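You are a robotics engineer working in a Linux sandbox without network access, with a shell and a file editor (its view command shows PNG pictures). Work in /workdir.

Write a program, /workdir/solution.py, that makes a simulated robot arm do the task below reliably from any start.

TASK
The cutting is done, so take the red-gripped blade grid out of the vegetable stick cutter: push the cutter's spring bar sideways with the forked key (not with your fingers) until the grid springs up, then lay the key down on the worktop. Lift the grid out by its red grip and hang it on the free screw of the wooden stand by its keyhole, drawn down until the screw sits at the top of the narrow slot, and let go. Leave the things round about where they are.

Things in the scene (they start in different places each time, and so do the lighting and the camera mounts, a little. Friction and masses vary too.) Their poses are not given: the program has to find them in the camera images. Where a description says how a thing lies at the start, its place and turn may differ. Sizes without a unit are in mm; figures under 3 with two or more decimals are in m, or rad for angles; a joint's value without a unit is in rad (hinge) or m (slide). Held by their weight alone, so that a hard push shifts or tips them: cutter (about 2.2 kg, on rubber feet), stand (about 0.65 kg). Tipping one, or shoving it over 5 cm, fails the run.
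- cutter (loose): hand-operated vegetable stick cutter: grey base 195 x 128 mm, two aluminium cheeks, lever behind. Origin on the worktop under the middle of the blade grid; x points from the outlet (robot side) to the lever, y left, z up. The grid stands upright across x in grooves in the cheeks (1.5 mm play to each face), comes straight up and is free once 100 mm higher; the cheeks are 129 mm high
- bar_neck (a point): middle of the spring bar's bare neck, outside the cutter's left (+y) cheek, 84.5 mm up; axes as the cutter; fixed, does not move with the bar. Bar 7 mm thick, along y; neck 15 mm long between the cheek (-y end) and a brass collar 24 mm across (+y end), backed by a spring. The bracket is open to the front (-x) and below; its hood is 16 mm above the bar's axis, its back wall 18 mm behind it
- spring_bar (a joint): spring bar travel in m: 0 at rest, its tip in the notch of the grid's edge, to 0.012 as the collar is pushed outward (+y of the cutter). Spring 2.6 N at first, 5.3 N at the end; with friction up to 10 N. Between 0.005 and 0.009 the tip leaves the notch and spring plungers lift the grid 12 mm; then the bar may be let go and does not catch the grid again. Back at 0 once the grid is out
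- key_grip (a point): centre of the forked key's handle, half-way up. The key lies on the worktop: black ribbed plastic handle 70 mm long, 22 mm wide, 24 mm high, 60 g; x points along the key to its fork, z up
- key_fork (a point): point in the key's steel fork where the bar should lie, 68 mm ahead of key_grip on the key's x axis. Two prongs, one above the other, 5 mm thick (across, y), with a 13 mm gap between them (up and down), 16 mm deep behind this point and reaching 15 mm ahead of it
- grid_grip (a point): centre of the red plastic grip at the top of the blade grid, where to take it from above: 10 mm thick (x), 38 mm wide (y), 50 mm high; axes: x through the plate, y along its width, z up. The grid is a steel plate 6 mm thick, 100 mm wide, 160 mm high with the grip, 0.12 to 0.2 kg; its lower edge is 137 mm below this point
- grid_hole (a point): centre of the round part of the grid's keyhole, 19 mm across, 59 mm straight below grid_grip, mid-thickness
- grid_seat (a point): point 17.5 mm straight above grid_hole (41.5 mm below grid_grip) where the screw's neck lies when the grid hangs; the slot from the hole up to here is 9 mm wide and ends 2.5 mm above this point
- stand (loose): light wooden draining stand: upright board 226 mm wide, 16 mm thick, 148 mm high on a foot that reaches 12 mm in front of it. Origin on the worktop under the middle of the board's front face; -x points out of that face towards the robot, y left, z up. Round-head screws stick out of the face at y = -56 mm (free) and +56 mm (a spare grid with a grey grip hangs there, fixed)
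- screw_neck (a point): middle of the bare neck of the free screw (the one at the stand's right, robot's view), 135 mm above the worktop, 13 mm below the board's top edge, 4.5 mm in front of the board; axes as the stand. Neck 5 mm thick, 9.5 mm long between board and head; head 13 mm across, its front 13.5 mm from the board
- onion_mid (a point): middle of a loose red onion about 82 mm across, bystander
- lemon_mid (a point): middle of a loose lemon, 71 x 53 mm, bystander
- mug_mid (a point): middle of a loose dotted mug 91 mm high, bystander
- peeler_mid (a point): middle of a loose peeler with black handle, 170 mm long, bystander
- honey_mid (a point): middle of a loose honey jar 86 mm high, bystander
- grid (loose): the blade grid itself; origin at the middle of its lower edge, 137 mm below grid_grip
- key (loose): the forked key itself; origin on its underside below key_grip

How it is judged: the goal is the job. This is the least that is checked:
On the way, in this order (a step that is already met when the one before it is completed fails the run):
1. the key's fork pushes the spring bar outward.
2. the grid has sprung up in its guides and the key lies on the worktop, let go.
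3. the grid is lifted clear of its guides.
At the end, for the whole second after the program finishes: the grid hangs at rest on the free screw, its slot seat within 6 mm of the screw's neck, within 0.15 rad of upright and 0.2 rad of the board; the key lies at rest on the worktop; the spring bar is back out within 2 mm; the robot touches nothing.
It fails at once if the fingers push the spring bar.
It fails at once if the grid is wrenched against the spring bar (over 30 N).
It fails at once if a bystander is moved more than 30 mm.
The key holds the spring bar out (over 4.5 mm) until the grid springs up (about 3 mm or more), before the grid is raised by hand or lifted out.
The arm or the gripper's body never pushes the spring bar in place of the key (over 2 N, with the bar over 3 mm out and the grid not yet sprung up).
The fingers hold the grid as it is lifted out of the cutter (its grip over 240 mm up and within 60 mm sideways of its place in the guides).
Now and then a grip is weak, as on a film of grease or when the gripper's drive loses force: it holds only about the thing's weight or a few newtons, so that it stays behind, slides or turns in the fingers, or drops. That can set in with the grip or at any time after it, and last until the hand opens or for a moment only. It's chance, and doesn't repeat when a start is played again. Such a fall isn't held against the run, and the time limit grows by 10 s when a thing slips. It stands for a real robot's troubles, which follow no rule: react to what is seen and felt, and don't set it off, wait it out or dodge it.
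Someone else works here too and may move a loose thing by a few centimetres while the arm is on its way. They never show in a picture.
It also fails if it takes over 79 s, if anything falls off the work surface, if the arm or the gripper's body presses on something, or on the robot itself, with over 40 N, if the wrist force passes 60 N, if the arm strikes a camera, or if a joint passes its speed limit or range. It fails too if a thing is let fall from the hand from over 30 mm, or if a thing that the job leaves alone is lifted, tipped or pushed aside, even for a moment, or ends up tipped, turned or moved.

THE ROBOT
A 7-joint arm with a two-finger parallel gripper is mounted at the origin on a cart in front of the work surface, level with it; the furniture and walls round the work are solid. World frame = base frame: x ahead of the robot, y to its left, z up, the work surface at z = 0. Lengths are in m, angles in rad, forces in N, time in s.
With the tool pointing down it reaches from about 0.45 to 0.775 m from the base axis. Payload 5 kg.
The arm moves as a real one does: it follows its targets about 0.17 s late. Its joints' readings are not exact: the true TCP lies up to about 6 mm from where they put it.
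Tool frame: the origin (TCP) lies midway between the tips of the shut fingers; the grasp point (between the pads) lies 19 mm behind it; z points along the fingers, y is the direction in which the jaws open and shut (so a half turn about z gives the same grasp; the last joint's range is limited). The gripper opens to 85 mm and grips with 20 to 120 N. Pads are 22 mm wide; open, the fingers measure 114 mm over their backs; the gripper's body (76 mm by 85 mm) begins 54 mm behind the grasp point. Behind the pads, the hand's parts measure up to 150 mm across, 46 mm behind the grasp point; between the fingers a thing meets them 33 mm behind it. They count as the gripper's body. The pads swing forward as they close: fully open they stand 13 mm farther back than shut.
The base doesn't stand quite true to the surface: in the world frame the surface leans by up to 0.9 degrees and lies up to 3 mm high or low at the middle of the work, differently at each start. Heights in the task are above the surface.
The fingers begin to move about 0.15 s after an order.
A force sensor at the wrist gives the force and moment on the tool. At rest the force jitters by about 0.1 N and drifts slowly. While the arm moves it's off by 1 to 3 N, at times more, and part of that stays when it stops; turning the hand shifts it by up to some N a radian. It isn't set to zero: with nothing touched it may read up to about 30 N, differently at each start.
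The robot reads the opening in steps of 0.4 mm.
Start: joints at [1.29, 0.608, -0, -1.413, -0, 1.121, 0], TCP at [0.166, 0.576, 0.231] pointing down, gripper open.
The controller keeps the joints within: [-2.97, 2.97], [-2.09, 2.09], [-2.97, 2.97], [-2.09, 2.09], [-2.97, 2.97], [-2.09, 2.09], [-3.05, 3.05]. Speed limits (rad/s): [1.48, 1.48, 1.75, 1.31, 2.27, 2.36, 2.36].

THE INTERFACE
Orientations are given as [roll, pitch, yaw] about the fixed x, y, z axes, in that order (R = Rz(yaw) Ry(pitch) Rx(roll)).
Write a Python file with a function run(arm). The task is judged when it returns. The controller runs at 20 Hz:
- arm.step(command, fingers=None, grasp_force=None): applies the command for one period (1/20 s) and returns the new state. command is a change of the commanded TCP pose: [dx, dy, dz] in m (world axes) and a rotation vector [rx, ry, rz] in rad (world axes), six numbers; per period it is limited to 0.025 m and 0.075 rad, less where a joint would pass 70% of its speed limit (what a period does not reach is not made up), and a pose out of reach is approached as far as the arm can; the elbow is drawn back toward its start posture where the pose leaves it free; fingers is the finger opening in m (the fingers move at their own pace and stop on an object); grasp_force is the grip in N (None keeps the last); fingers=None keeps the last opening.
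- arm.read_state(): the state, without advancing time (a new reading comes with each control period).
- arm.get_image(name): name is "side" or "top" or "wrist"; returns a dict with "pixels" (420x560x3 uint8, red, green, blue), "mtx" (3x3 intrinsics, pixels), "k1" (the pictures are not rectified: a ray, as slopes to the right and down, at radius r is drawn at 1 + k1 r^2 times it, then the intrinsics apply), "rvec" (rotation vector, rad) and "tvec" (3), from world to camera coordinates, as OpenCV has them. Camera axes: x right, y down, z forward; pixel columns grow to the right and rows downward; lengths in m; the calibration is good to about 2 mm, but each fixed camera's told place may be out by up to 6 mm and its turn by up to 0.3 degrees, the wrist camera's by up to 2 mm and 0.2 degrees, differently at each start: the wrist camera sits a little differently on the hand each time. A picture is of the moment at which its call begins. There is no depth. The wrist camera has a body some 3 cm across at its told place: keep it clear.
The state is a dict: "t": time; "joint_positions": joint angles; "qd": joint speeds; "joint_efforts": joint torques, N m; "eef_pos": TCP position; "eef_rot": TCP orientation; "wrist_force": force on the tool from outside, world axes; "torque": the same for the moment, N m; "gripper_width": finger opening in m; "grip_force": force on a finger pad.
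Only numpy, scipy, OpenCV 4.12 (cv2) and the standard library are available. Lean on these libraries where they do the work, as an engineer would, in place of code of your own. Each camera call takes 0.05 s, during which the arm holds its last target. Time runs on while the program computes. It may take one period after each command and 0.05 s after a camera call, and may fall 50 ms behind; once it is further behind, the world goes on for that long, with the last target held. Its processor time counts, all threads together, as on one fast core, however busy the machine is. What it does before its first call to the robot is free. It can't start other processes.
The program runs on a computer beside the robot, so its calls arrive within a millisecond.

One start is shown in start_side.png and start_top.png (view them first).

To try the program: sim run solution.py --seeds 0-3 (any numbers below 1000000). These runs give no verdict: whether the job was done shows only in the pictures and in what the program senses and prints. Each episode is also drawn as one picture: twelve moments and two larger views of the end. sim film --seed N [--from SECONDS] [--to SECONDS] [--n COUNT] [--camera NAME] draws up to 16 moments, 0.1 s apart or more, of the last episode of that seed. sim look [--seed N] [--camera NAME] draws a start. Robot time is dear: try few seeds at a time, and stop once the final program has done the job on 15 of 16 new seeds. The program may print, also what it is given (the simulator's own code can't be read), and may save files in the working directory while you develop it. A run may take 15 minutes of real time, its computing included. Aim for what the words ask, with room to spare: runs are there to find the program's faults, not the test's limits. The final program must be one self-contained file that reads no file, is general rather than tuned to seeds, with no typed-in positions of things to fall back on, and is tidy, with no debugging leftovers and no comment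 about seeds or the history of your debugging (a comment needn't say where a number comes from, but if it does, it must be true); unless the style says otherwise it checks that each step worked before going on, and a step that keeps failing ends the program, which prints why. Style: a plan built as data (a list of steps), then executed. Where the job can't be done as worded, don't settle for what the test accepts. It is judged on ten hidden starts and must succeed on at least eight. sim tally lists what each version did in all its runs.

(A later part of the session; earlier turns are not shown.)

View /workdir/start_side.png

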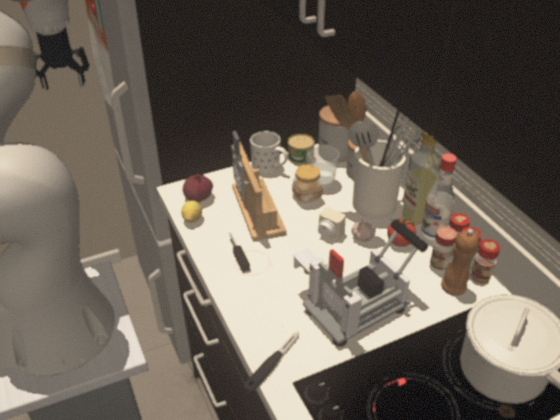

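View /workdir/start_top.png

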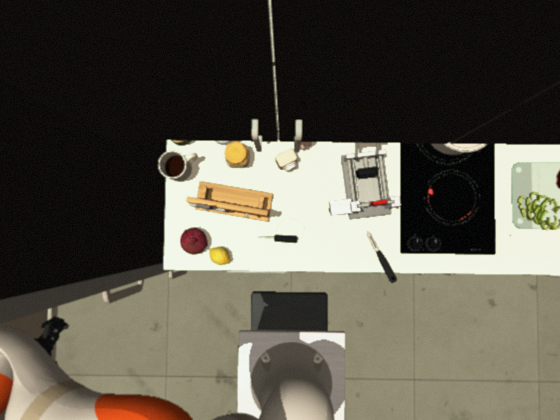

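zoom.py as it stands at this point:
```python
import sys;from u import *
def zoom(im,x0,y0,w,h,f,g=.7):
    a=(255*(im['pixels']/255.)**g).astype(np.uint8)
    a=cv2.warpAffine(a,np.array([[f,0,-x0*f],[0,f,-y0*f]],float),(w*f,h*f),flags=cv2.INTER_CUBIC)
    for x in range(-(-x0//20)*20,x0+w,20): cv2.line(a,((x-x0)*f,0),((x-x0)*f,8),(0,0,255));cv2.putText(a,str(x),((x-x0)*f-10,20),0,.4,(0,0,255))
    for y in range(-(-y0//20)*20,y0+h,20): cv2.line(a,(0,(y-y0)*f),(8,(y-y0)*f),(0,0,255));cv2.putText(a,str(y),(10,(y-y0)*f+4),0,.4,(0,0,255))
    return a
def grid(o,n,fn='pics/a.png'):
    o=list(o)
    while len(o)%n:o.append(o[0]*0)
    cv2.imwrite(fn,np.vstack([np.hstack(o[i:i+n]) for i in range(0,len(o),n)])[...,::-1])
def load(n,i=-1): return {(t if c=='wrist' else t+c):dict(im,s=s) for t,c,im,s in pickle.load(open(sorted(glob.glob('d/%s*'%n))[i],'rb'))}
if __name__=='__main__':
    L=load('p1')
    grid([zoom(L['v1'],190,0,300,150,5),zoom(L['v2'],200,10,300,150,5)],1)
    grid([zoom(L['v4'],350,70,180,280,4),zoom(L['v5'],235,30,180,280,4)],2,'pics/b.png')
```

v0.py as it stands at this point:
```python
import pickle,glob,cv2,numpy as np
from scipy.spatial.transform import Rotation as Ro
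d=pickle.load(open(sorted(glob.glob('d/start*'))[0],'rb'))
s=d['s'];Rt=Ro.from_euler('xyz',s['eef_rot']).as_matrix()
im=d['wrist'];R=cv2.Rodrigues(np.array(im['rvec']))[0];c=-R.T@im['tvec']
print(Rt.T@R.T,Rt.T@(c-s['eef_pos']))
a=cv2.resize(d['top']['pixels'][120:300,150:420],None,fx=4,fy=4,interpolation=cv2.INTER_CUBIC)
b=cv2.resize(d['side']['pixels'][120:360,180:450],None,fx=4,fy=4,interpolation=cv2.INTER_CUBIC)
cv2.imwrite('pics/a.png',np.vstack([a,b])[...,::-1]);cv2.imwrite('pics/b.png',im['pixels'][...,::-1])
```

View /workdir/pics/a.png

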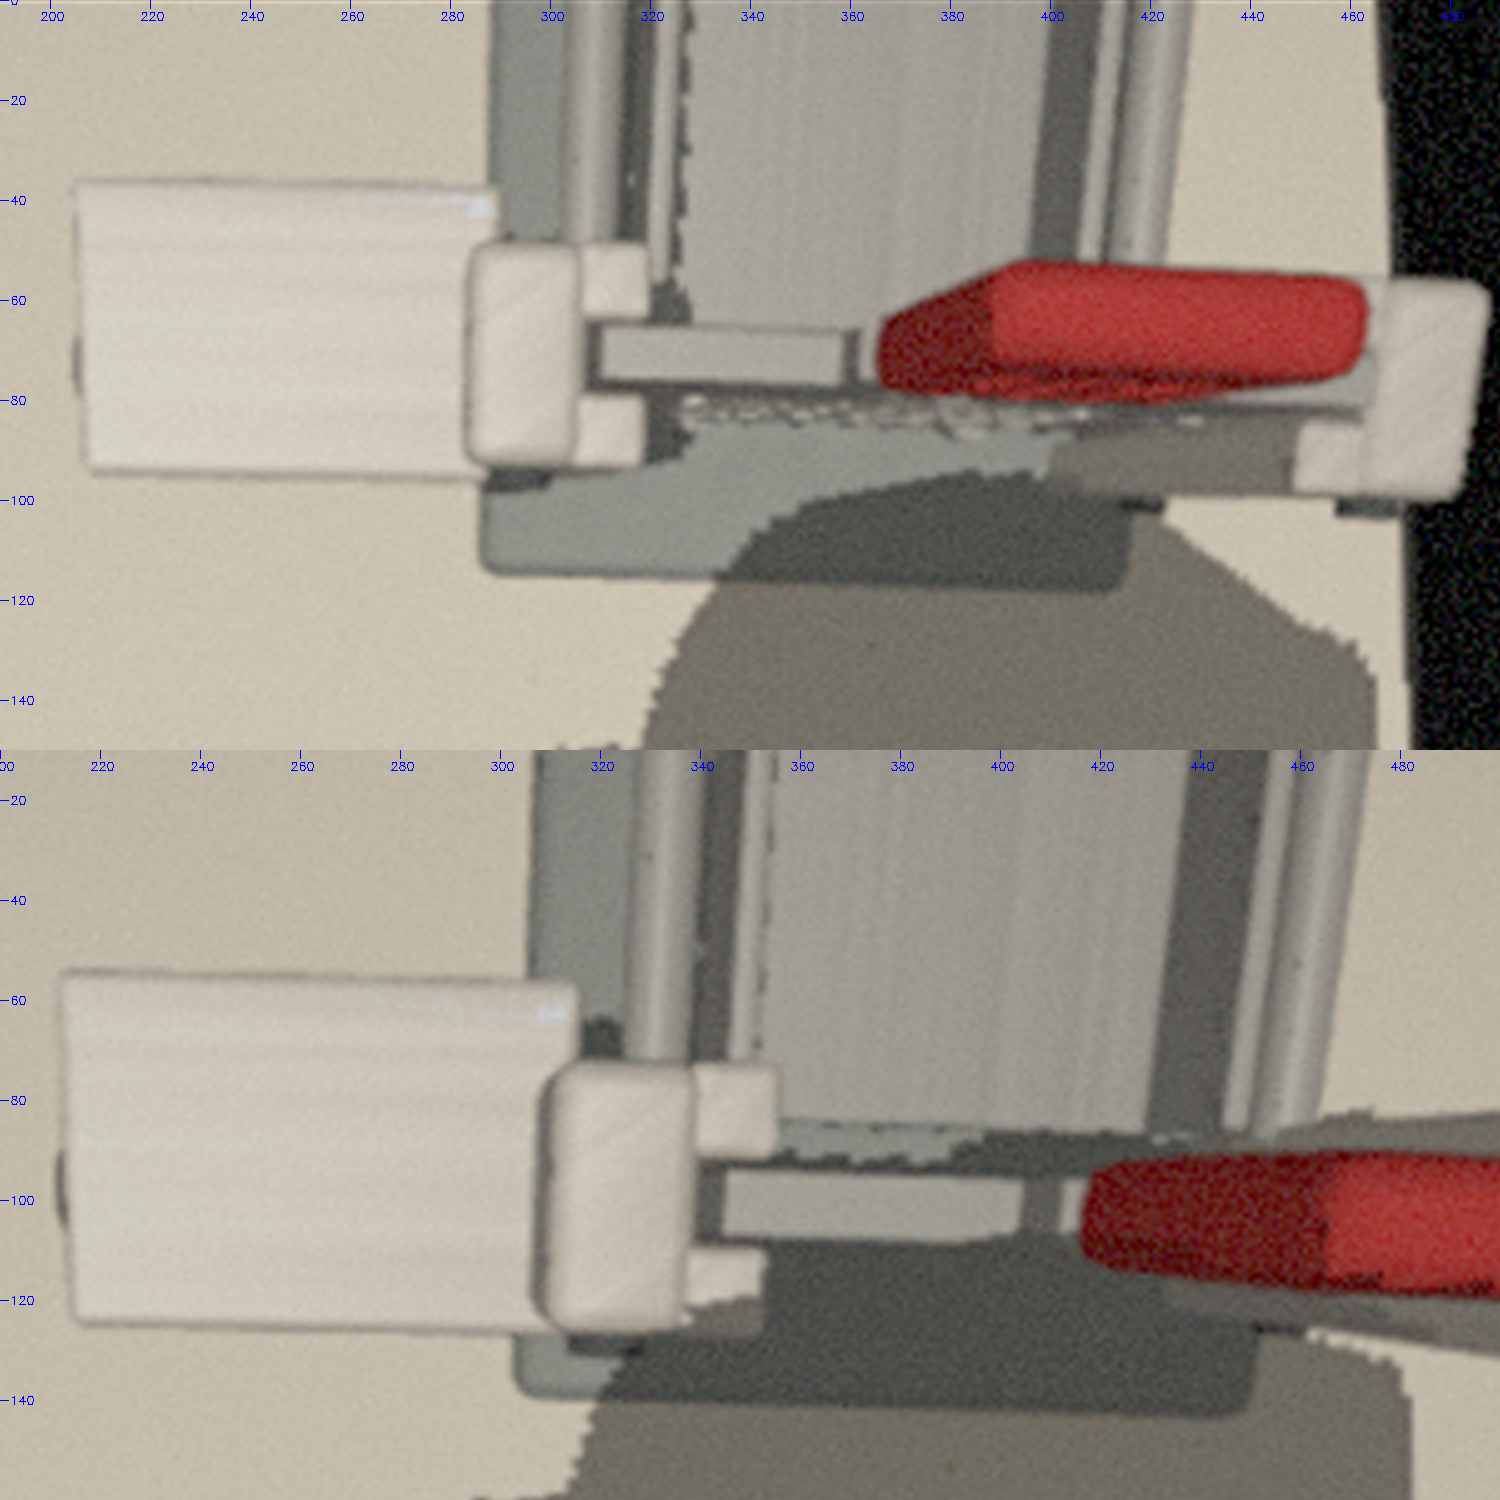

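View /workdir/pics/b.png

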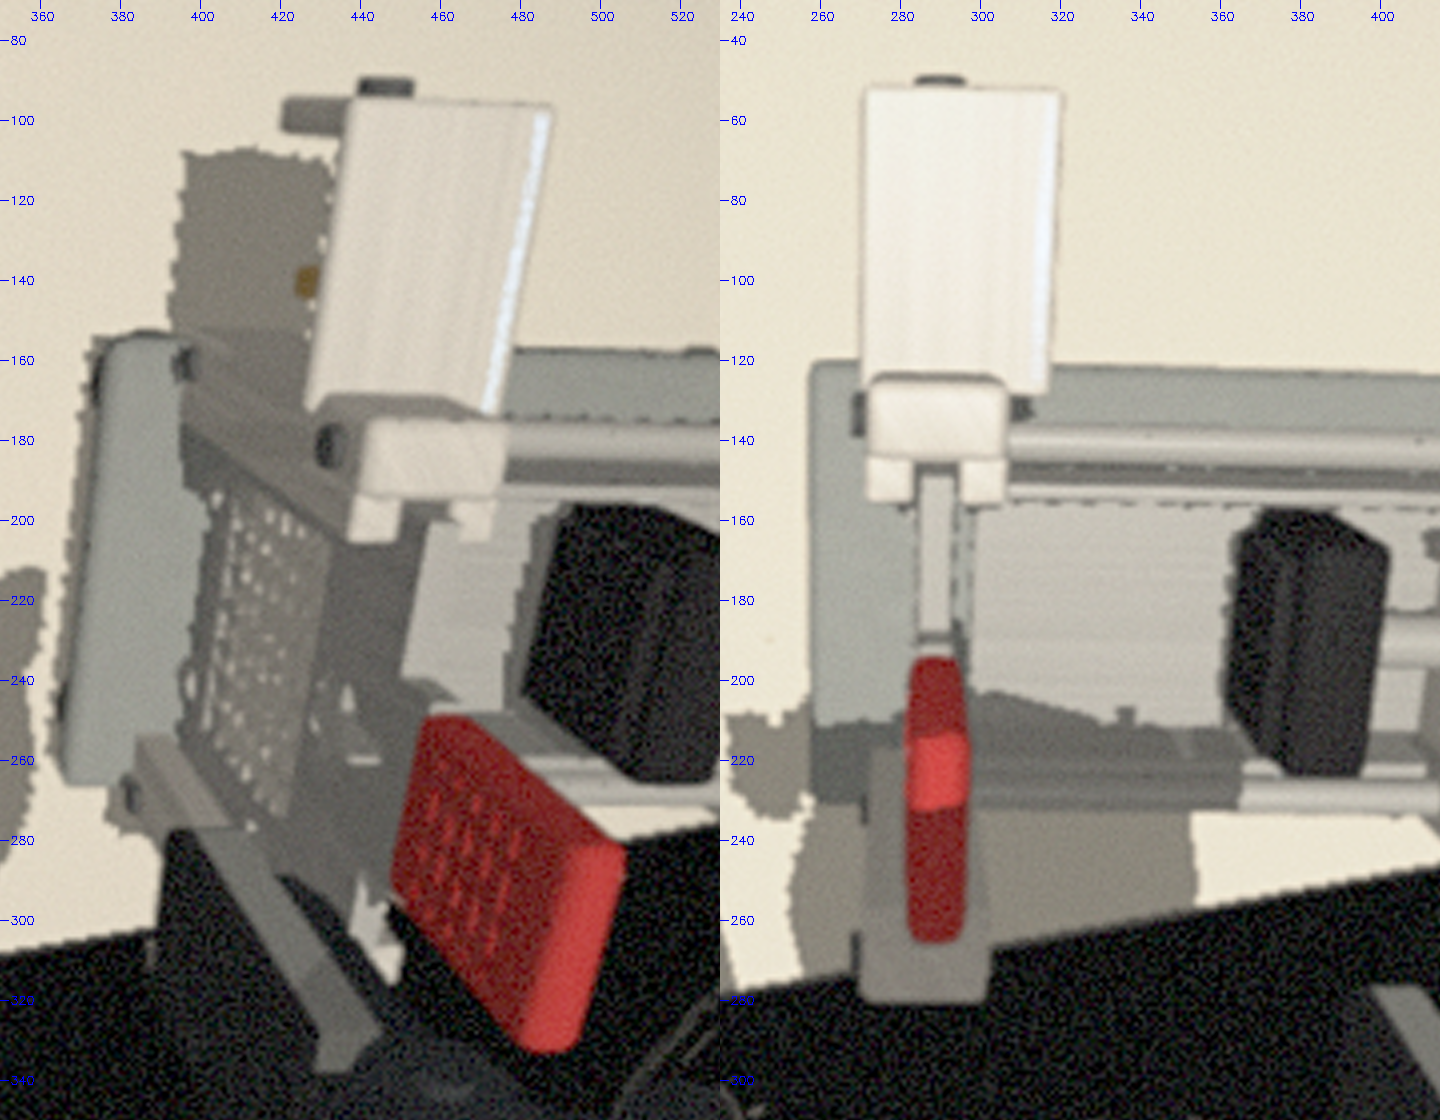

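```bash
cd /workdir; cat > v3.py <<'E'
from zoom import *
L=load('p1')
A=lambda x,y:(L['v1'],np.array([190+x/5,y/5]));B=lambda x,y:(L['v2'],np.array([200+x/5,10+(y-750)/5]))
C=lambda x,y:(L['v4'],np.array([350+x/4,70+y/4]));D=lambda x,y:(L['v5'],np.array([235+(x-720)/4,30+y/4]))
F={'hood_fo':[A(86,474),B(73,1325),C(350,96),D(864,87)],'hood_bo':[A(74,179),B(59,970),C(555,104),D(1064,91)],
'hood_bi':[A(498,186),B(578,981),C(507,418),D(1052,394)],
'lip_f':[A(645,467),B(762,1336),C(346,543),D(866,501)],'lip_b':[A(649,243),B(778,1065),C(490,542),D(1007,505)],
'base_fl':[A(479,574),B(513,1398),C(105,335),D(810,360)],'base_fr':[A(1127,593),B(1252,1418),C(62,785)],
'rch_f':[A(1462,501),C(316,1073),D(858,1003)],'rch_b':[A(1491,281),D(988,1003)]}
P={}
for k,o in F.items(): P[k],r=tri(o);print(k,P[k],np.array(r))
d=P['hood_fo']-P['rch_f'];yaw=np.arctan2(d[1],d[0])-np.pi/2
R=np.array([[np.cos(yaw),-np.sin(yaw),0],[np.sin(yaw),np.cos(yaw),0],[0,0,1]])
Q={k:R.T@p for k,p in P.items()};o=np.array([(Q['lip_f'][0]+Q['lip_b'][0])/2,(Q['base_fl'][1]+Q['base_fr'][1])/2,Q['lip_f'][2]-.129])
print(yaw,R@o)
for k in Q:print(k,(Q[k]-o)*1000)
for uv in [(305,266),(305,298)]:print('collar',(R.T@plane(*C(*uv),2,.078+o[2])-o)*1000)
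grid([zoom(L['v0'],250,130,140,140,5),zoom(L['v9'],270,60,175,175,4)[:700,:700],zoom(L['v10'],100,100,140,140,5),zoom(L['v11'],180,100,140,140,5)],2)
E
python3 v3.py
```

View /workdir/pics/a.png

```text
hood_fo [ 0.5446 -0.0785  0.105 ] [0.6 1.9 0.7 1.4]
hood_bo [ 0.5835 -0.0869  0.1042] [0.5 1.6 0.7 1.1]
hood_bi [ 0.5701 -0.1445  0.108 ] [1.1 2.  0.6 1.8]
lip_f [ 0.5292 -0.156   0.1273] [1.2 1.8 0.2 2. ]
lip_b [ 0.5564 -0.1617  0.1269] [0.6 2.  0.5 1.3]
base_fl [ 0.515  -0.1315  0.0189] [0.5 1.6 0.4 1.2]
base_fr [ 0.4871 -0.2559  0.0231] [0.6 1.3 1.5]
rch_f [ 0.5077 -0.2506  0.1535] [1.6 1.  2.1]
rch_b [ 0.5317 -0.2851  0.1018] [0.9 0.6]
-0.2108298737720835 [ 0.5339 -0.2007 -0.0017]
hood_fo [-15.1006 121.7493 106.6786]
hood_bo [ 24.6857 121.6389 105.8382]
hood_bi [ 23.7196  62.5287 109.7033]
lip_f [-13.8828  42.792  129.    ]
lip_b [ 13.8828  42.897  128.5972]
base_fl [-32.9237  63.7338  20.6081]
base_fr [-34.1468 -63.7338  24.7862]
rch_f [-15.1006 -54.2366 155.1685]
rch_b [ 15.5754 -82.9835 103.4461]
collar [-7.2328 88.2121 78.    ]
collar [-6.3387 81.5012 78.    ]
```

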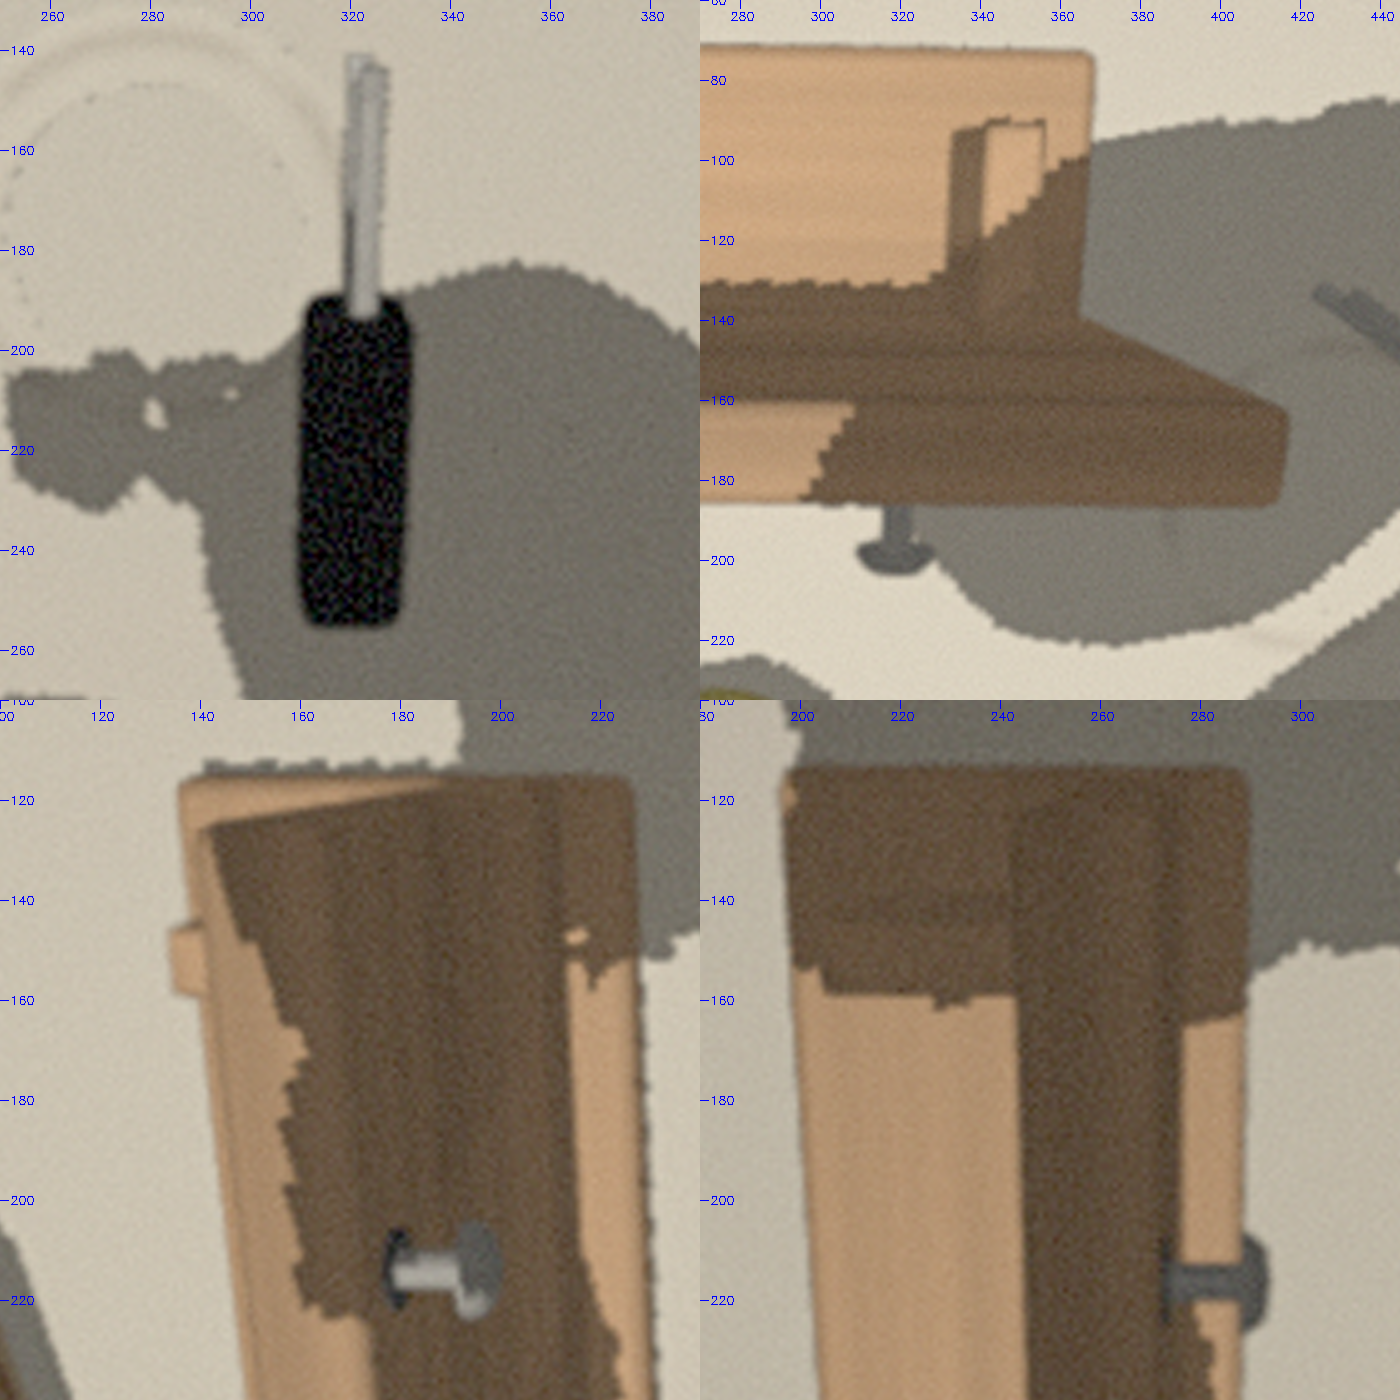

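```bash
cd /workdir; cat > vis.py <<'E'
import itertools
from collections import namedtuple

import cv2
import numpy as np
from scipy.interpolate import PchipInterpolator
from scipy.optimize import least_squares
from scipy.spatial.transform import Rotation

MM = 1e-3


# ---------------------------------------------------------------- poses

class Pose:
    """A rigid frame: position p and rotation matrix R."""

    def __init__(self, p, R):
        self.p, self.R = np.array(p, float), R

    @staticmethod
    def upright(p, yaw=0.0):
        return Pose(p, Rotation.from_euler("z", yaw).as_matrix())

    @property
    def yaw(self):
        return np.arctan2(self.R[1, 0], self.R[0, 0])

    def __call__(self, points):
        return np.asarray(points) @ self.R.T + self.p

    def __mul__(self, other):
        return Pose(self(other.p), self.R @ other.R)

    def inv(self):
        return Pose(-self.R.T @ self.p, self.R.T)

    def nudged(self, d):
        """Shifted by d[:3] and turned by the rotation vector d[3:], both in its own axes."""
        return self * Pose(d[:3], cv2.Rodrigues(np.array(d[3:], float))[0])


def wrap(angle):
    return (angle + np.pi) % (2 * np.pi) - np.pi


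# ---------------------------------------------------------------- shapes

Part = namedtuple("Part", "colour cloud lo hi")     # convex: the hull of its cloud


def part(colour, cloud_mm):
    cloud = np.array(cloud_mm, float) * MM
    return Part(colour, cloud, cloud.min(0), cloud.max(0))


def box(colour, x, y, z, radius=1.0):
    """A box with rounded edges, from its extents in mm."""
    ball = np.array([d for d in itertools.product((-1, 0, 1), repeat=3) if any(d)], float)
    ball *= radius / np.linalg.norm(ball, axis=1, keepdims=True)
    corners = itertools.product(*[(min(e) + radius, max(e) - radius) for e in (x, y, z)])
    return part(colour, np.vstack([c + ball for c in corners]))


def turned(colour, y, z, profile):
    """A round part along x, from (x, radius) pairs in mm."""
    angles = np.linspace(0, 2 * np.pi, 24, endpoint=False)
    return part(colour, [(x, y + r * np.cos(a), z + r * np.sin(a)) for x, r in profile for a in angles])

#MODELS

# ---------------------------------------------------------------- vision

def has_colour(rgb, colour):
    r, g, b = rgb[..., 0], rgb[..., 1], rgb[..., 2]
    if colour == "red":
        return (r > 2.0 * g) & (r > 2.0 * b) & (r > 30)
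    if colour == "wood":
        return (r > 1.2 * g) & (r < 2.0 * g) & (r > 1.6 * b) & (r > 28)
    return np.maximum(np.maximum(r, g), b) < 48


PLAIN = ("metal", "screw")      # parts with no telling colour: any edge may be theirs


class View:
    """One picture with its camera; `hidden` masks the pixels that the hand covers."""

    def __init__(self, image, hidden=None):
        self.rgb = cv2.GaussianBlur(image["pixels"].astype(np.float32), (0, 0), 0.7)
        self.K, self.k1 = np.array(image["mtx"]), float(image["k1"])
        self.camera = Pose(np.ravel(image["tvec"]), cv2.Rodrigues(np.array(image["rvec"]))[0]).inv()
        self.usable = np.zeros(self.rgb.shape[:2], np.float32)
        self.usable[4:-4, 4:-4] = 1
        if hidden is not None:
            self.usable[hidden] = 0

    def project(self, points):
        q = (points - self.camera.p) @ self.camera.R
        slope = np.clip(q[..., :2] / np.maximum(q[..., 2:], 1e-3), -1.2, 1.2)
        r2 = slope[..., :1] ** 2 + slope[..., 1:] ** 2
        return slope * (1 + self.k1 * r2) * np.diag(self.K)[:2] + self.K[:2, 2]

    def pixel_size(self, point):
        return np.linalg.norm(point - self.camera.p) / self.K[0, 0]


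def sample(picture, uv):
    """Picture values at a rows x columns x 2 array of pixel positions; 0 outside."""
    return cv2.remap(picture, uv.astype(np.float32), None, cv2.INTER_LINEAR)


def outline(parts, pose, view, spacing):
    """The parts' outline in a view: points (thing's frame), outward normals (image), colours."""
    eye = pose.inv()(view.camera.p)
    points, normals, owner = [], [], []
    for i, piece in enumerate(parts):
        if piece.colour is None:
            continue
        world = pose(piece.cloud)
        uv = view.project(world)
        hull = cv2.convexHull(uv.astype(np.float32), returnPoints=False).ravel()
        a, b = hull, np.roll(hull, -1)
        side = uv[b] - uv[a]
        length = np.linalg.norm(side, axis=1) + 1e-9
        end = np.cumsum(length)
        gap = spacing / 3 if piece.colour == "screw" else spacing
        along = np.arange(gap / 2, end[-1], gap)
        k = np.searchsorted(end, along)
        share = 1 - (end[k] - along) / length[k]
        depth = np.maximum((world - view.camera.p) @ view.camera.R[:, 2], 1e-3)
        share = share * depth[a[k]] / (share * depth[a[k]] + (1 - share) * depth[b[k]])
        points.append(piece.cloud[a[k]] + share[:, None] * (piece.cloud[b[k]] - piece.cloud[a[k]]))
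        normals.append(side[k][:, ::-1] * [1, -1] / length[k, None])
        owner.append(np.full(len(k), i))
    points, normals, owner = np.vstack(points), np.vstack(normals), np.concatenate(owner)
    seen = np.ones(len(points), bool)
    for i, piece in enumerate(parts):
        t = (np.stack([piece.lo, piece.hi])[:, None] - eye) / (points - eye + 1e-12)
        enter, leave = t.min(0).max(1), t.max(0).min(1)
        joined = np.all((points > piece.lo - 0.5 * MM) & (points < piece.hi + 0.5 * MM), axis=1)
        joined &= np.array([p.colour in PLAIN or p.colour == piece.colour for p in parts])[owner]
        seen &= (owner == i) | ~(joined | ((enter < leave) & (enter < 0.995)))
    return points[seen], normals[seen], np.array([str(p.colour) for p in parts])[owner[seen]]


def search(parts, view, places, yaws, step):
    """The upright pose, of all places and yaws, whose outline lies best on the picture's edges."""
    middle = places.mean(0)
    blur = max(1.0, 0.6 * step / view.pixel_size(middle + parts[0].cloud.mean(0)))
    slopes = {}
    for colour in {p.colour for p in parts} - {None}:
        if colour in PLAIN:
            level = 3 * np.log(view.rgb[..., 1] + 30)
        else:
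            level = has_colour(view.rgb, colour).astype(np.float32)
        level = cv2.GaussianBlur(level, (0, 0), blur) * float(2.5 * blur / 8)
        slopes[colour] = cv2.merge([cv2.Sobel(level, -1, 1, 0), cv2.Sobel(level, -1, 0, 1)])
    best_score, best = -np.inf, None
    for yaw in yaws:
        pose = Pose.upright(middle, yaw)
        points, normals, colours = outline(parts, pose, view, min(2.0 * blur, 12))
        uv = view.project((points @ pose.R.T)[None] + places[:, None])
        facing = np.round(np.arctan2(normals[:, 1], normals[:, 0]) / (np.pi / 2)).astype(int) % 4
        score = np.zeros(len(places))
        for colour in np.unique(colours):
            own = colours == colour
            fall = -(sample(slopes[colour], uv[:, own]) * normals[own]).sum(2)
            fall = np.minimum(np.abs(fall), 1) if colour in PLAIN else fall
            weight = np.bincount(facing[own])[facing[own]] ** -0.5      # short sides count too
            score += fall @ weight / weight.sum() * SEARCH_WEIGHT[colour]
        if score.max() > best_score:
            best_score, best = score.max(), Pose.upright(places[score.argmax()], yaw)
    return best


SEARCH_WEIGHT = {"red": 1.0, "wood": 2.0, "black": 3.0, "metal": 1.0, "screw": 0.2}


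def steps(reach, step):
    n = int(round(reach / step))
    return np.arange(-n, n + 1) * step


def search_near(parts, view, guess, reach, turn):
    """Coarse-to-fine search round a guess."""
    size = max(np.abs(p.cloud[:, :2]).max() for p in parts)
    for step in (5 * MM, 1.5 * MM):
        shifts = np.array([(x, y, 0) for x in steps(reach, step) for y in steps(reach, step)])
        guess = search(parts, view, guess.p + shifts, guess.yaw + steps(turn, 1.5 * step / size), step)
        reach, turn = 1.2 * step, 1.8 * step / size
    return guess


def match_edges(parts, pose, view, reach):
    """Pairs each outline point with the nearest fitting edge within `reach` pixels across it.

    Returns points, normals, the edges' pixel positions, and how many points were looked for.
    """
    points, normals, colours = outline(parts, pose, view, 4.0)
    if len(points) == 0:
        return points, normals, normals, 0
    uv = view.project(pose(points))
    offsets = steps(reach + 3, 0.5)
    across = uv[:, None] + offsets[:, None] * normals[:, None]
    rgb = sample(view.rgb, across)
    usable = sample(view.usable, across).min(1) > 0.99
    slope = np.linalg.norm(np.gradient(rgb, 0.5, axis=1), axis=2)
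    slope = cv2.blur(slope, (2, 1), anchor=(0, 0)) / 2 + cv2.blur(slope, (2, 1), anchor=(1, 0)) / 2
    before, here, after = slope[:, 4:-6], slope[:, 5:-5], slope[:, 6:-4]
    edge = (here >= before) & (here > after) & (here > 5) & usable[:, None]
    for colour in set(colours) - set(PLAIN):
        own = colours == colour
        coloured = has_colour(rgb[own], colour)
        edge[own] &= coloured[:, :-10] & ~coloured[:, 10:]
        edge[own] &= here[own] > 0.6 * (here[own] * edge[own]).max(1, keepdims=True)
        if colour == "wood":
            usable[own] &= ~coloured.all(1)     # the board in front of its own foot shows no edge
    where = offsets[5:-5] + 0.25 * (after - before) / np.maximum(2 * here - before - after, 1e-6)
    nearest = np.where(edge, np.abs(where), np.inf).argmin(1)
    found = edge.any(1)
    edges = uv + where[np.arange(len(uv)), nearest][:, None] * normals
    return points[found], normals[found], edges[found], int(usable.sum())


def fit(parts, views, pose, spread, prior=None, reaches=(5, 3, 2)):
    """Least-squares pose from the edges in all views, held to `prior` within `spread`.

    Returns the pose and, for each view, the share of the outline that lies on an edge.
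    """
    to_prior = (prior or pose).inv()

    def misses(trial):
        return [((view.project(trial(points)) - edges) * normals).sum(1)
                for view, (points, normals, edges, _) in zip(views, matches)]

    def residuals(d):
        trial = pose.nudged(d * spread)
        miss = np.concatenate(misses(trial))
        off = to_prior * trial
        robust = np.sign(miss) * np.sqrt(np.log1p((miss / 0.7) ** 2))
        return np.r_[0.5 * robust, np.r_[off.p, cv2.Rodrigues(off.R)[0].ravel()] / spread]

    for reach in reaches:
        matches = [match_edges(parts, pose, view, reach) for view in views]
        solved = least_squares(lambda d: residuals(d - 1), np.ones(6), method="lm", diff_step=1e-2, max_nfev=50)
        pose = pose.nudged((solved.x - 1) * spread)
    return pose, [(np.abs(miss) < 1.2).sum() / max(match[3], 20) for miss, match in zip(misses(pose), matches)]
E
cat > cal.py <<'E'
from zoom import *
from vis import *
def openmask():
    m=np.zeros((420,560),np.uint8)
    cv2.fillPoly(m,[np.array([(0,370),(45,335),(120,325),(165,268),(205,268),(200,380),(380,380),(380,268),(425,268),(470,325),(560,340),(560,420),(0,420)])],1);return m>0
def draw(parts,pose,v,f=2):
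    a=cv2.resize((255*(v.rgb/255)**.7).astype(np.uint8),None,fx=f,fy=f,interpolation=cv2.INTER_CUBIC)
    p,n,c=outline(parts,pose,v,4)
    for q in v.project(pose(p)): cv2.circle(a,tuple(np.round((q+.5)*f-.5).astype(int)),1,(0,255,0),-1)
    return a
def cutter(d):
    P=[box('red',(-5,5),(-19,19),(d['gz']-25,d['gz']+25),d['gr']),box('metal',(d['bx'],d['bx']+195),(-64,64),(d['b0'],d['b1']),3),
     box('metal',(d['h0'],d['h1']),(d['hi'],d['ho']),(100.5,d['hz']),1),box('metal',(-3,3),(-50,50),(28,d['pz']),.3),
     box(None,(14,160),(-54,54),(20,75))]
    for s in(-1,1):
        P+=[box('metal',(-d['cx'],d['cx']),(s*d['ci'],s*d['co']),(20,129),2),box('metal',(4.5,d['cx']),(s*d['li'],s*d['ci']),(20,129),1),box('metal',(-4.5,-d['cx']),(s*d['li'],s*d['ci']),(20,129),1)]
    return P
def stand(d):
    return [box('wood',(0,16),(-113,113),(5,148),d['r']),box('wood',(-12,d['fx']),(-d['fy'],d['fy']),(0,d['fz']),2),
      turned('screw',-56,135,[(-9.5,6.5),(-11,6.2),(-12.7,4.5),(-13.5,2)]),turned('screw',-56,135,[(0,2.5),(-9.5,2.5)]),
      box(None,(-8,0),(5,107),(38,152)),box(None,(-10,1),(36,76),(150,203)),box(None,(16,50),(-98,-80),(10,55)),box(None,(16,50),(98,80),(10,55))]
def calib(f,d,pose,V):
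    ks=list(d);x=np.r_[np.zeros(12),[d[k] for k in ks]];x0=x.copy();C0=[v.camera for v in V]
    def setup(x):
        for v,c in zip(V,C0): v.camera=c.nudged(x[6:12]*1e-3)
        return f(dict(zip(ks,x[12:]))),pose.nudged(x[:6]*1e-3)
    for reach in (6,4,3,2,2):
        P,p=setup(x);Ms=[match_edges(P,p,v,reach) for v in V]
        own=[]
        for v,m in zip(V,Ms):
            D=np.array([np.abs(np.maximum(q.lo-m[0],m[0]-q.hi).max(1))+(q.colour is None)+1e-3*abs((v.project(p(q.cloud))@m[1].T).max(0)-(v.project(p(m[0]))*m[1]).sum(1))*.1 for q in P]);own.append(D.argmin(0))
        def sup(x):
            P,p=setup(x);return np.concatenate([np.array([(v.project(p(q.cloud))@m[1].T).max(0) for q in P])[o,np.arange(len(o))] for v,m,o in zip(V,Ms,own)])
        xb=x.copy();s0=sup(xb)
        def res(x):
            ds=sup(np.r_[xb[:12],x[12:]])-s0
            P,p=setup(x)
            return np.r_[np.concatenate([((v.project(p(m[0]))-m[2])*m[1]).sum(1) for v,m in zip(V,Ms)])+ds,(x-x0)[6:]*.2]
        r=least_squares(res,x,loss='cauchy',f_scale=.6,max_nfev=15);x=r.x
    P,p=setup(x);print(p.p,Rotation.from_matrix(p.R).as_euler('xyz'),'cam',x[6:12],{k:round(float(a),1) for k,a in zip(ks,x[12:])},np.median(abs(r.fun)))
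    return P,p
if __name__=='__main__':
    L=load('p1')
    V=[View(L['v%d'%i],openmask()) for i in (0,1,2,3,4,5)]
    P,p=calib(cutter,dict(gz=165,gr=3,bx=-33,b0=8,b1=22,h0=-14,h1=24,hi=63,ho=122,hz=106,pz=127,cx=14,ci=51.5,co=64,li=43),Pose.upright([.5339,-.2007,-.0017],-.211),V)
    grid([draw(P,p,v)[:700,300:] for v in V],2)
    V=[View(L['v%d'%i],openmask()) for i in (6,7,8,9,10,11,0,1,3)]
    import time;t=time.time();d=dict(r=2,fx=72,fy=113,fz=12)
    p=search_near(stand(d),V[3],Pose.upright([.52,.19,0],-.2),.05,.3);print(time.time()-t,p.p,p.yaw)
    P,p=calib(stand,d,p,V)
    grid([draw(P,p,v)[:700,150:970] for v in V[:6]],2,'pics/b.png')
E
python3 cal.py
```

View /workdir/pics/a.png

View /workdir/pics/b.png

```text
[ 0.5325 -0.2     0.0017] [ 0.001   0.0067 -0.212 ] cam [-2.5212 -0.0101 -0.0064 -1.2127  7.7663 -7.1045] {'gz': 169.5, 'gr': 4.0, 'bx': -32.2, 'b0': 6.3, 'b1': 24.8, 'h0': -14.4, 'h1': 22.9, 'hi': 63.0, 'ho': 122.9, 'hz': 106.2, 'pz': 123.6, 'cx': 13.7, 'ci': 51.9, 'co': 67.5, 'li': 44.1} 0.3534135487325867
0.11667442321777344 [0.5185 0.18   0.    ] -0.2
[0.5178 0.1812 0.0033] [ 0.0049  0.0065 -0.1998] cam [-1.5414 -1.1215 -0.3113 -3.8193  6.7637 -5.793 ] {'r': 3.3, 'fx': 74.7, 'fy': 111.9, 'fz': 15.3} 0.2559797241830917
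```

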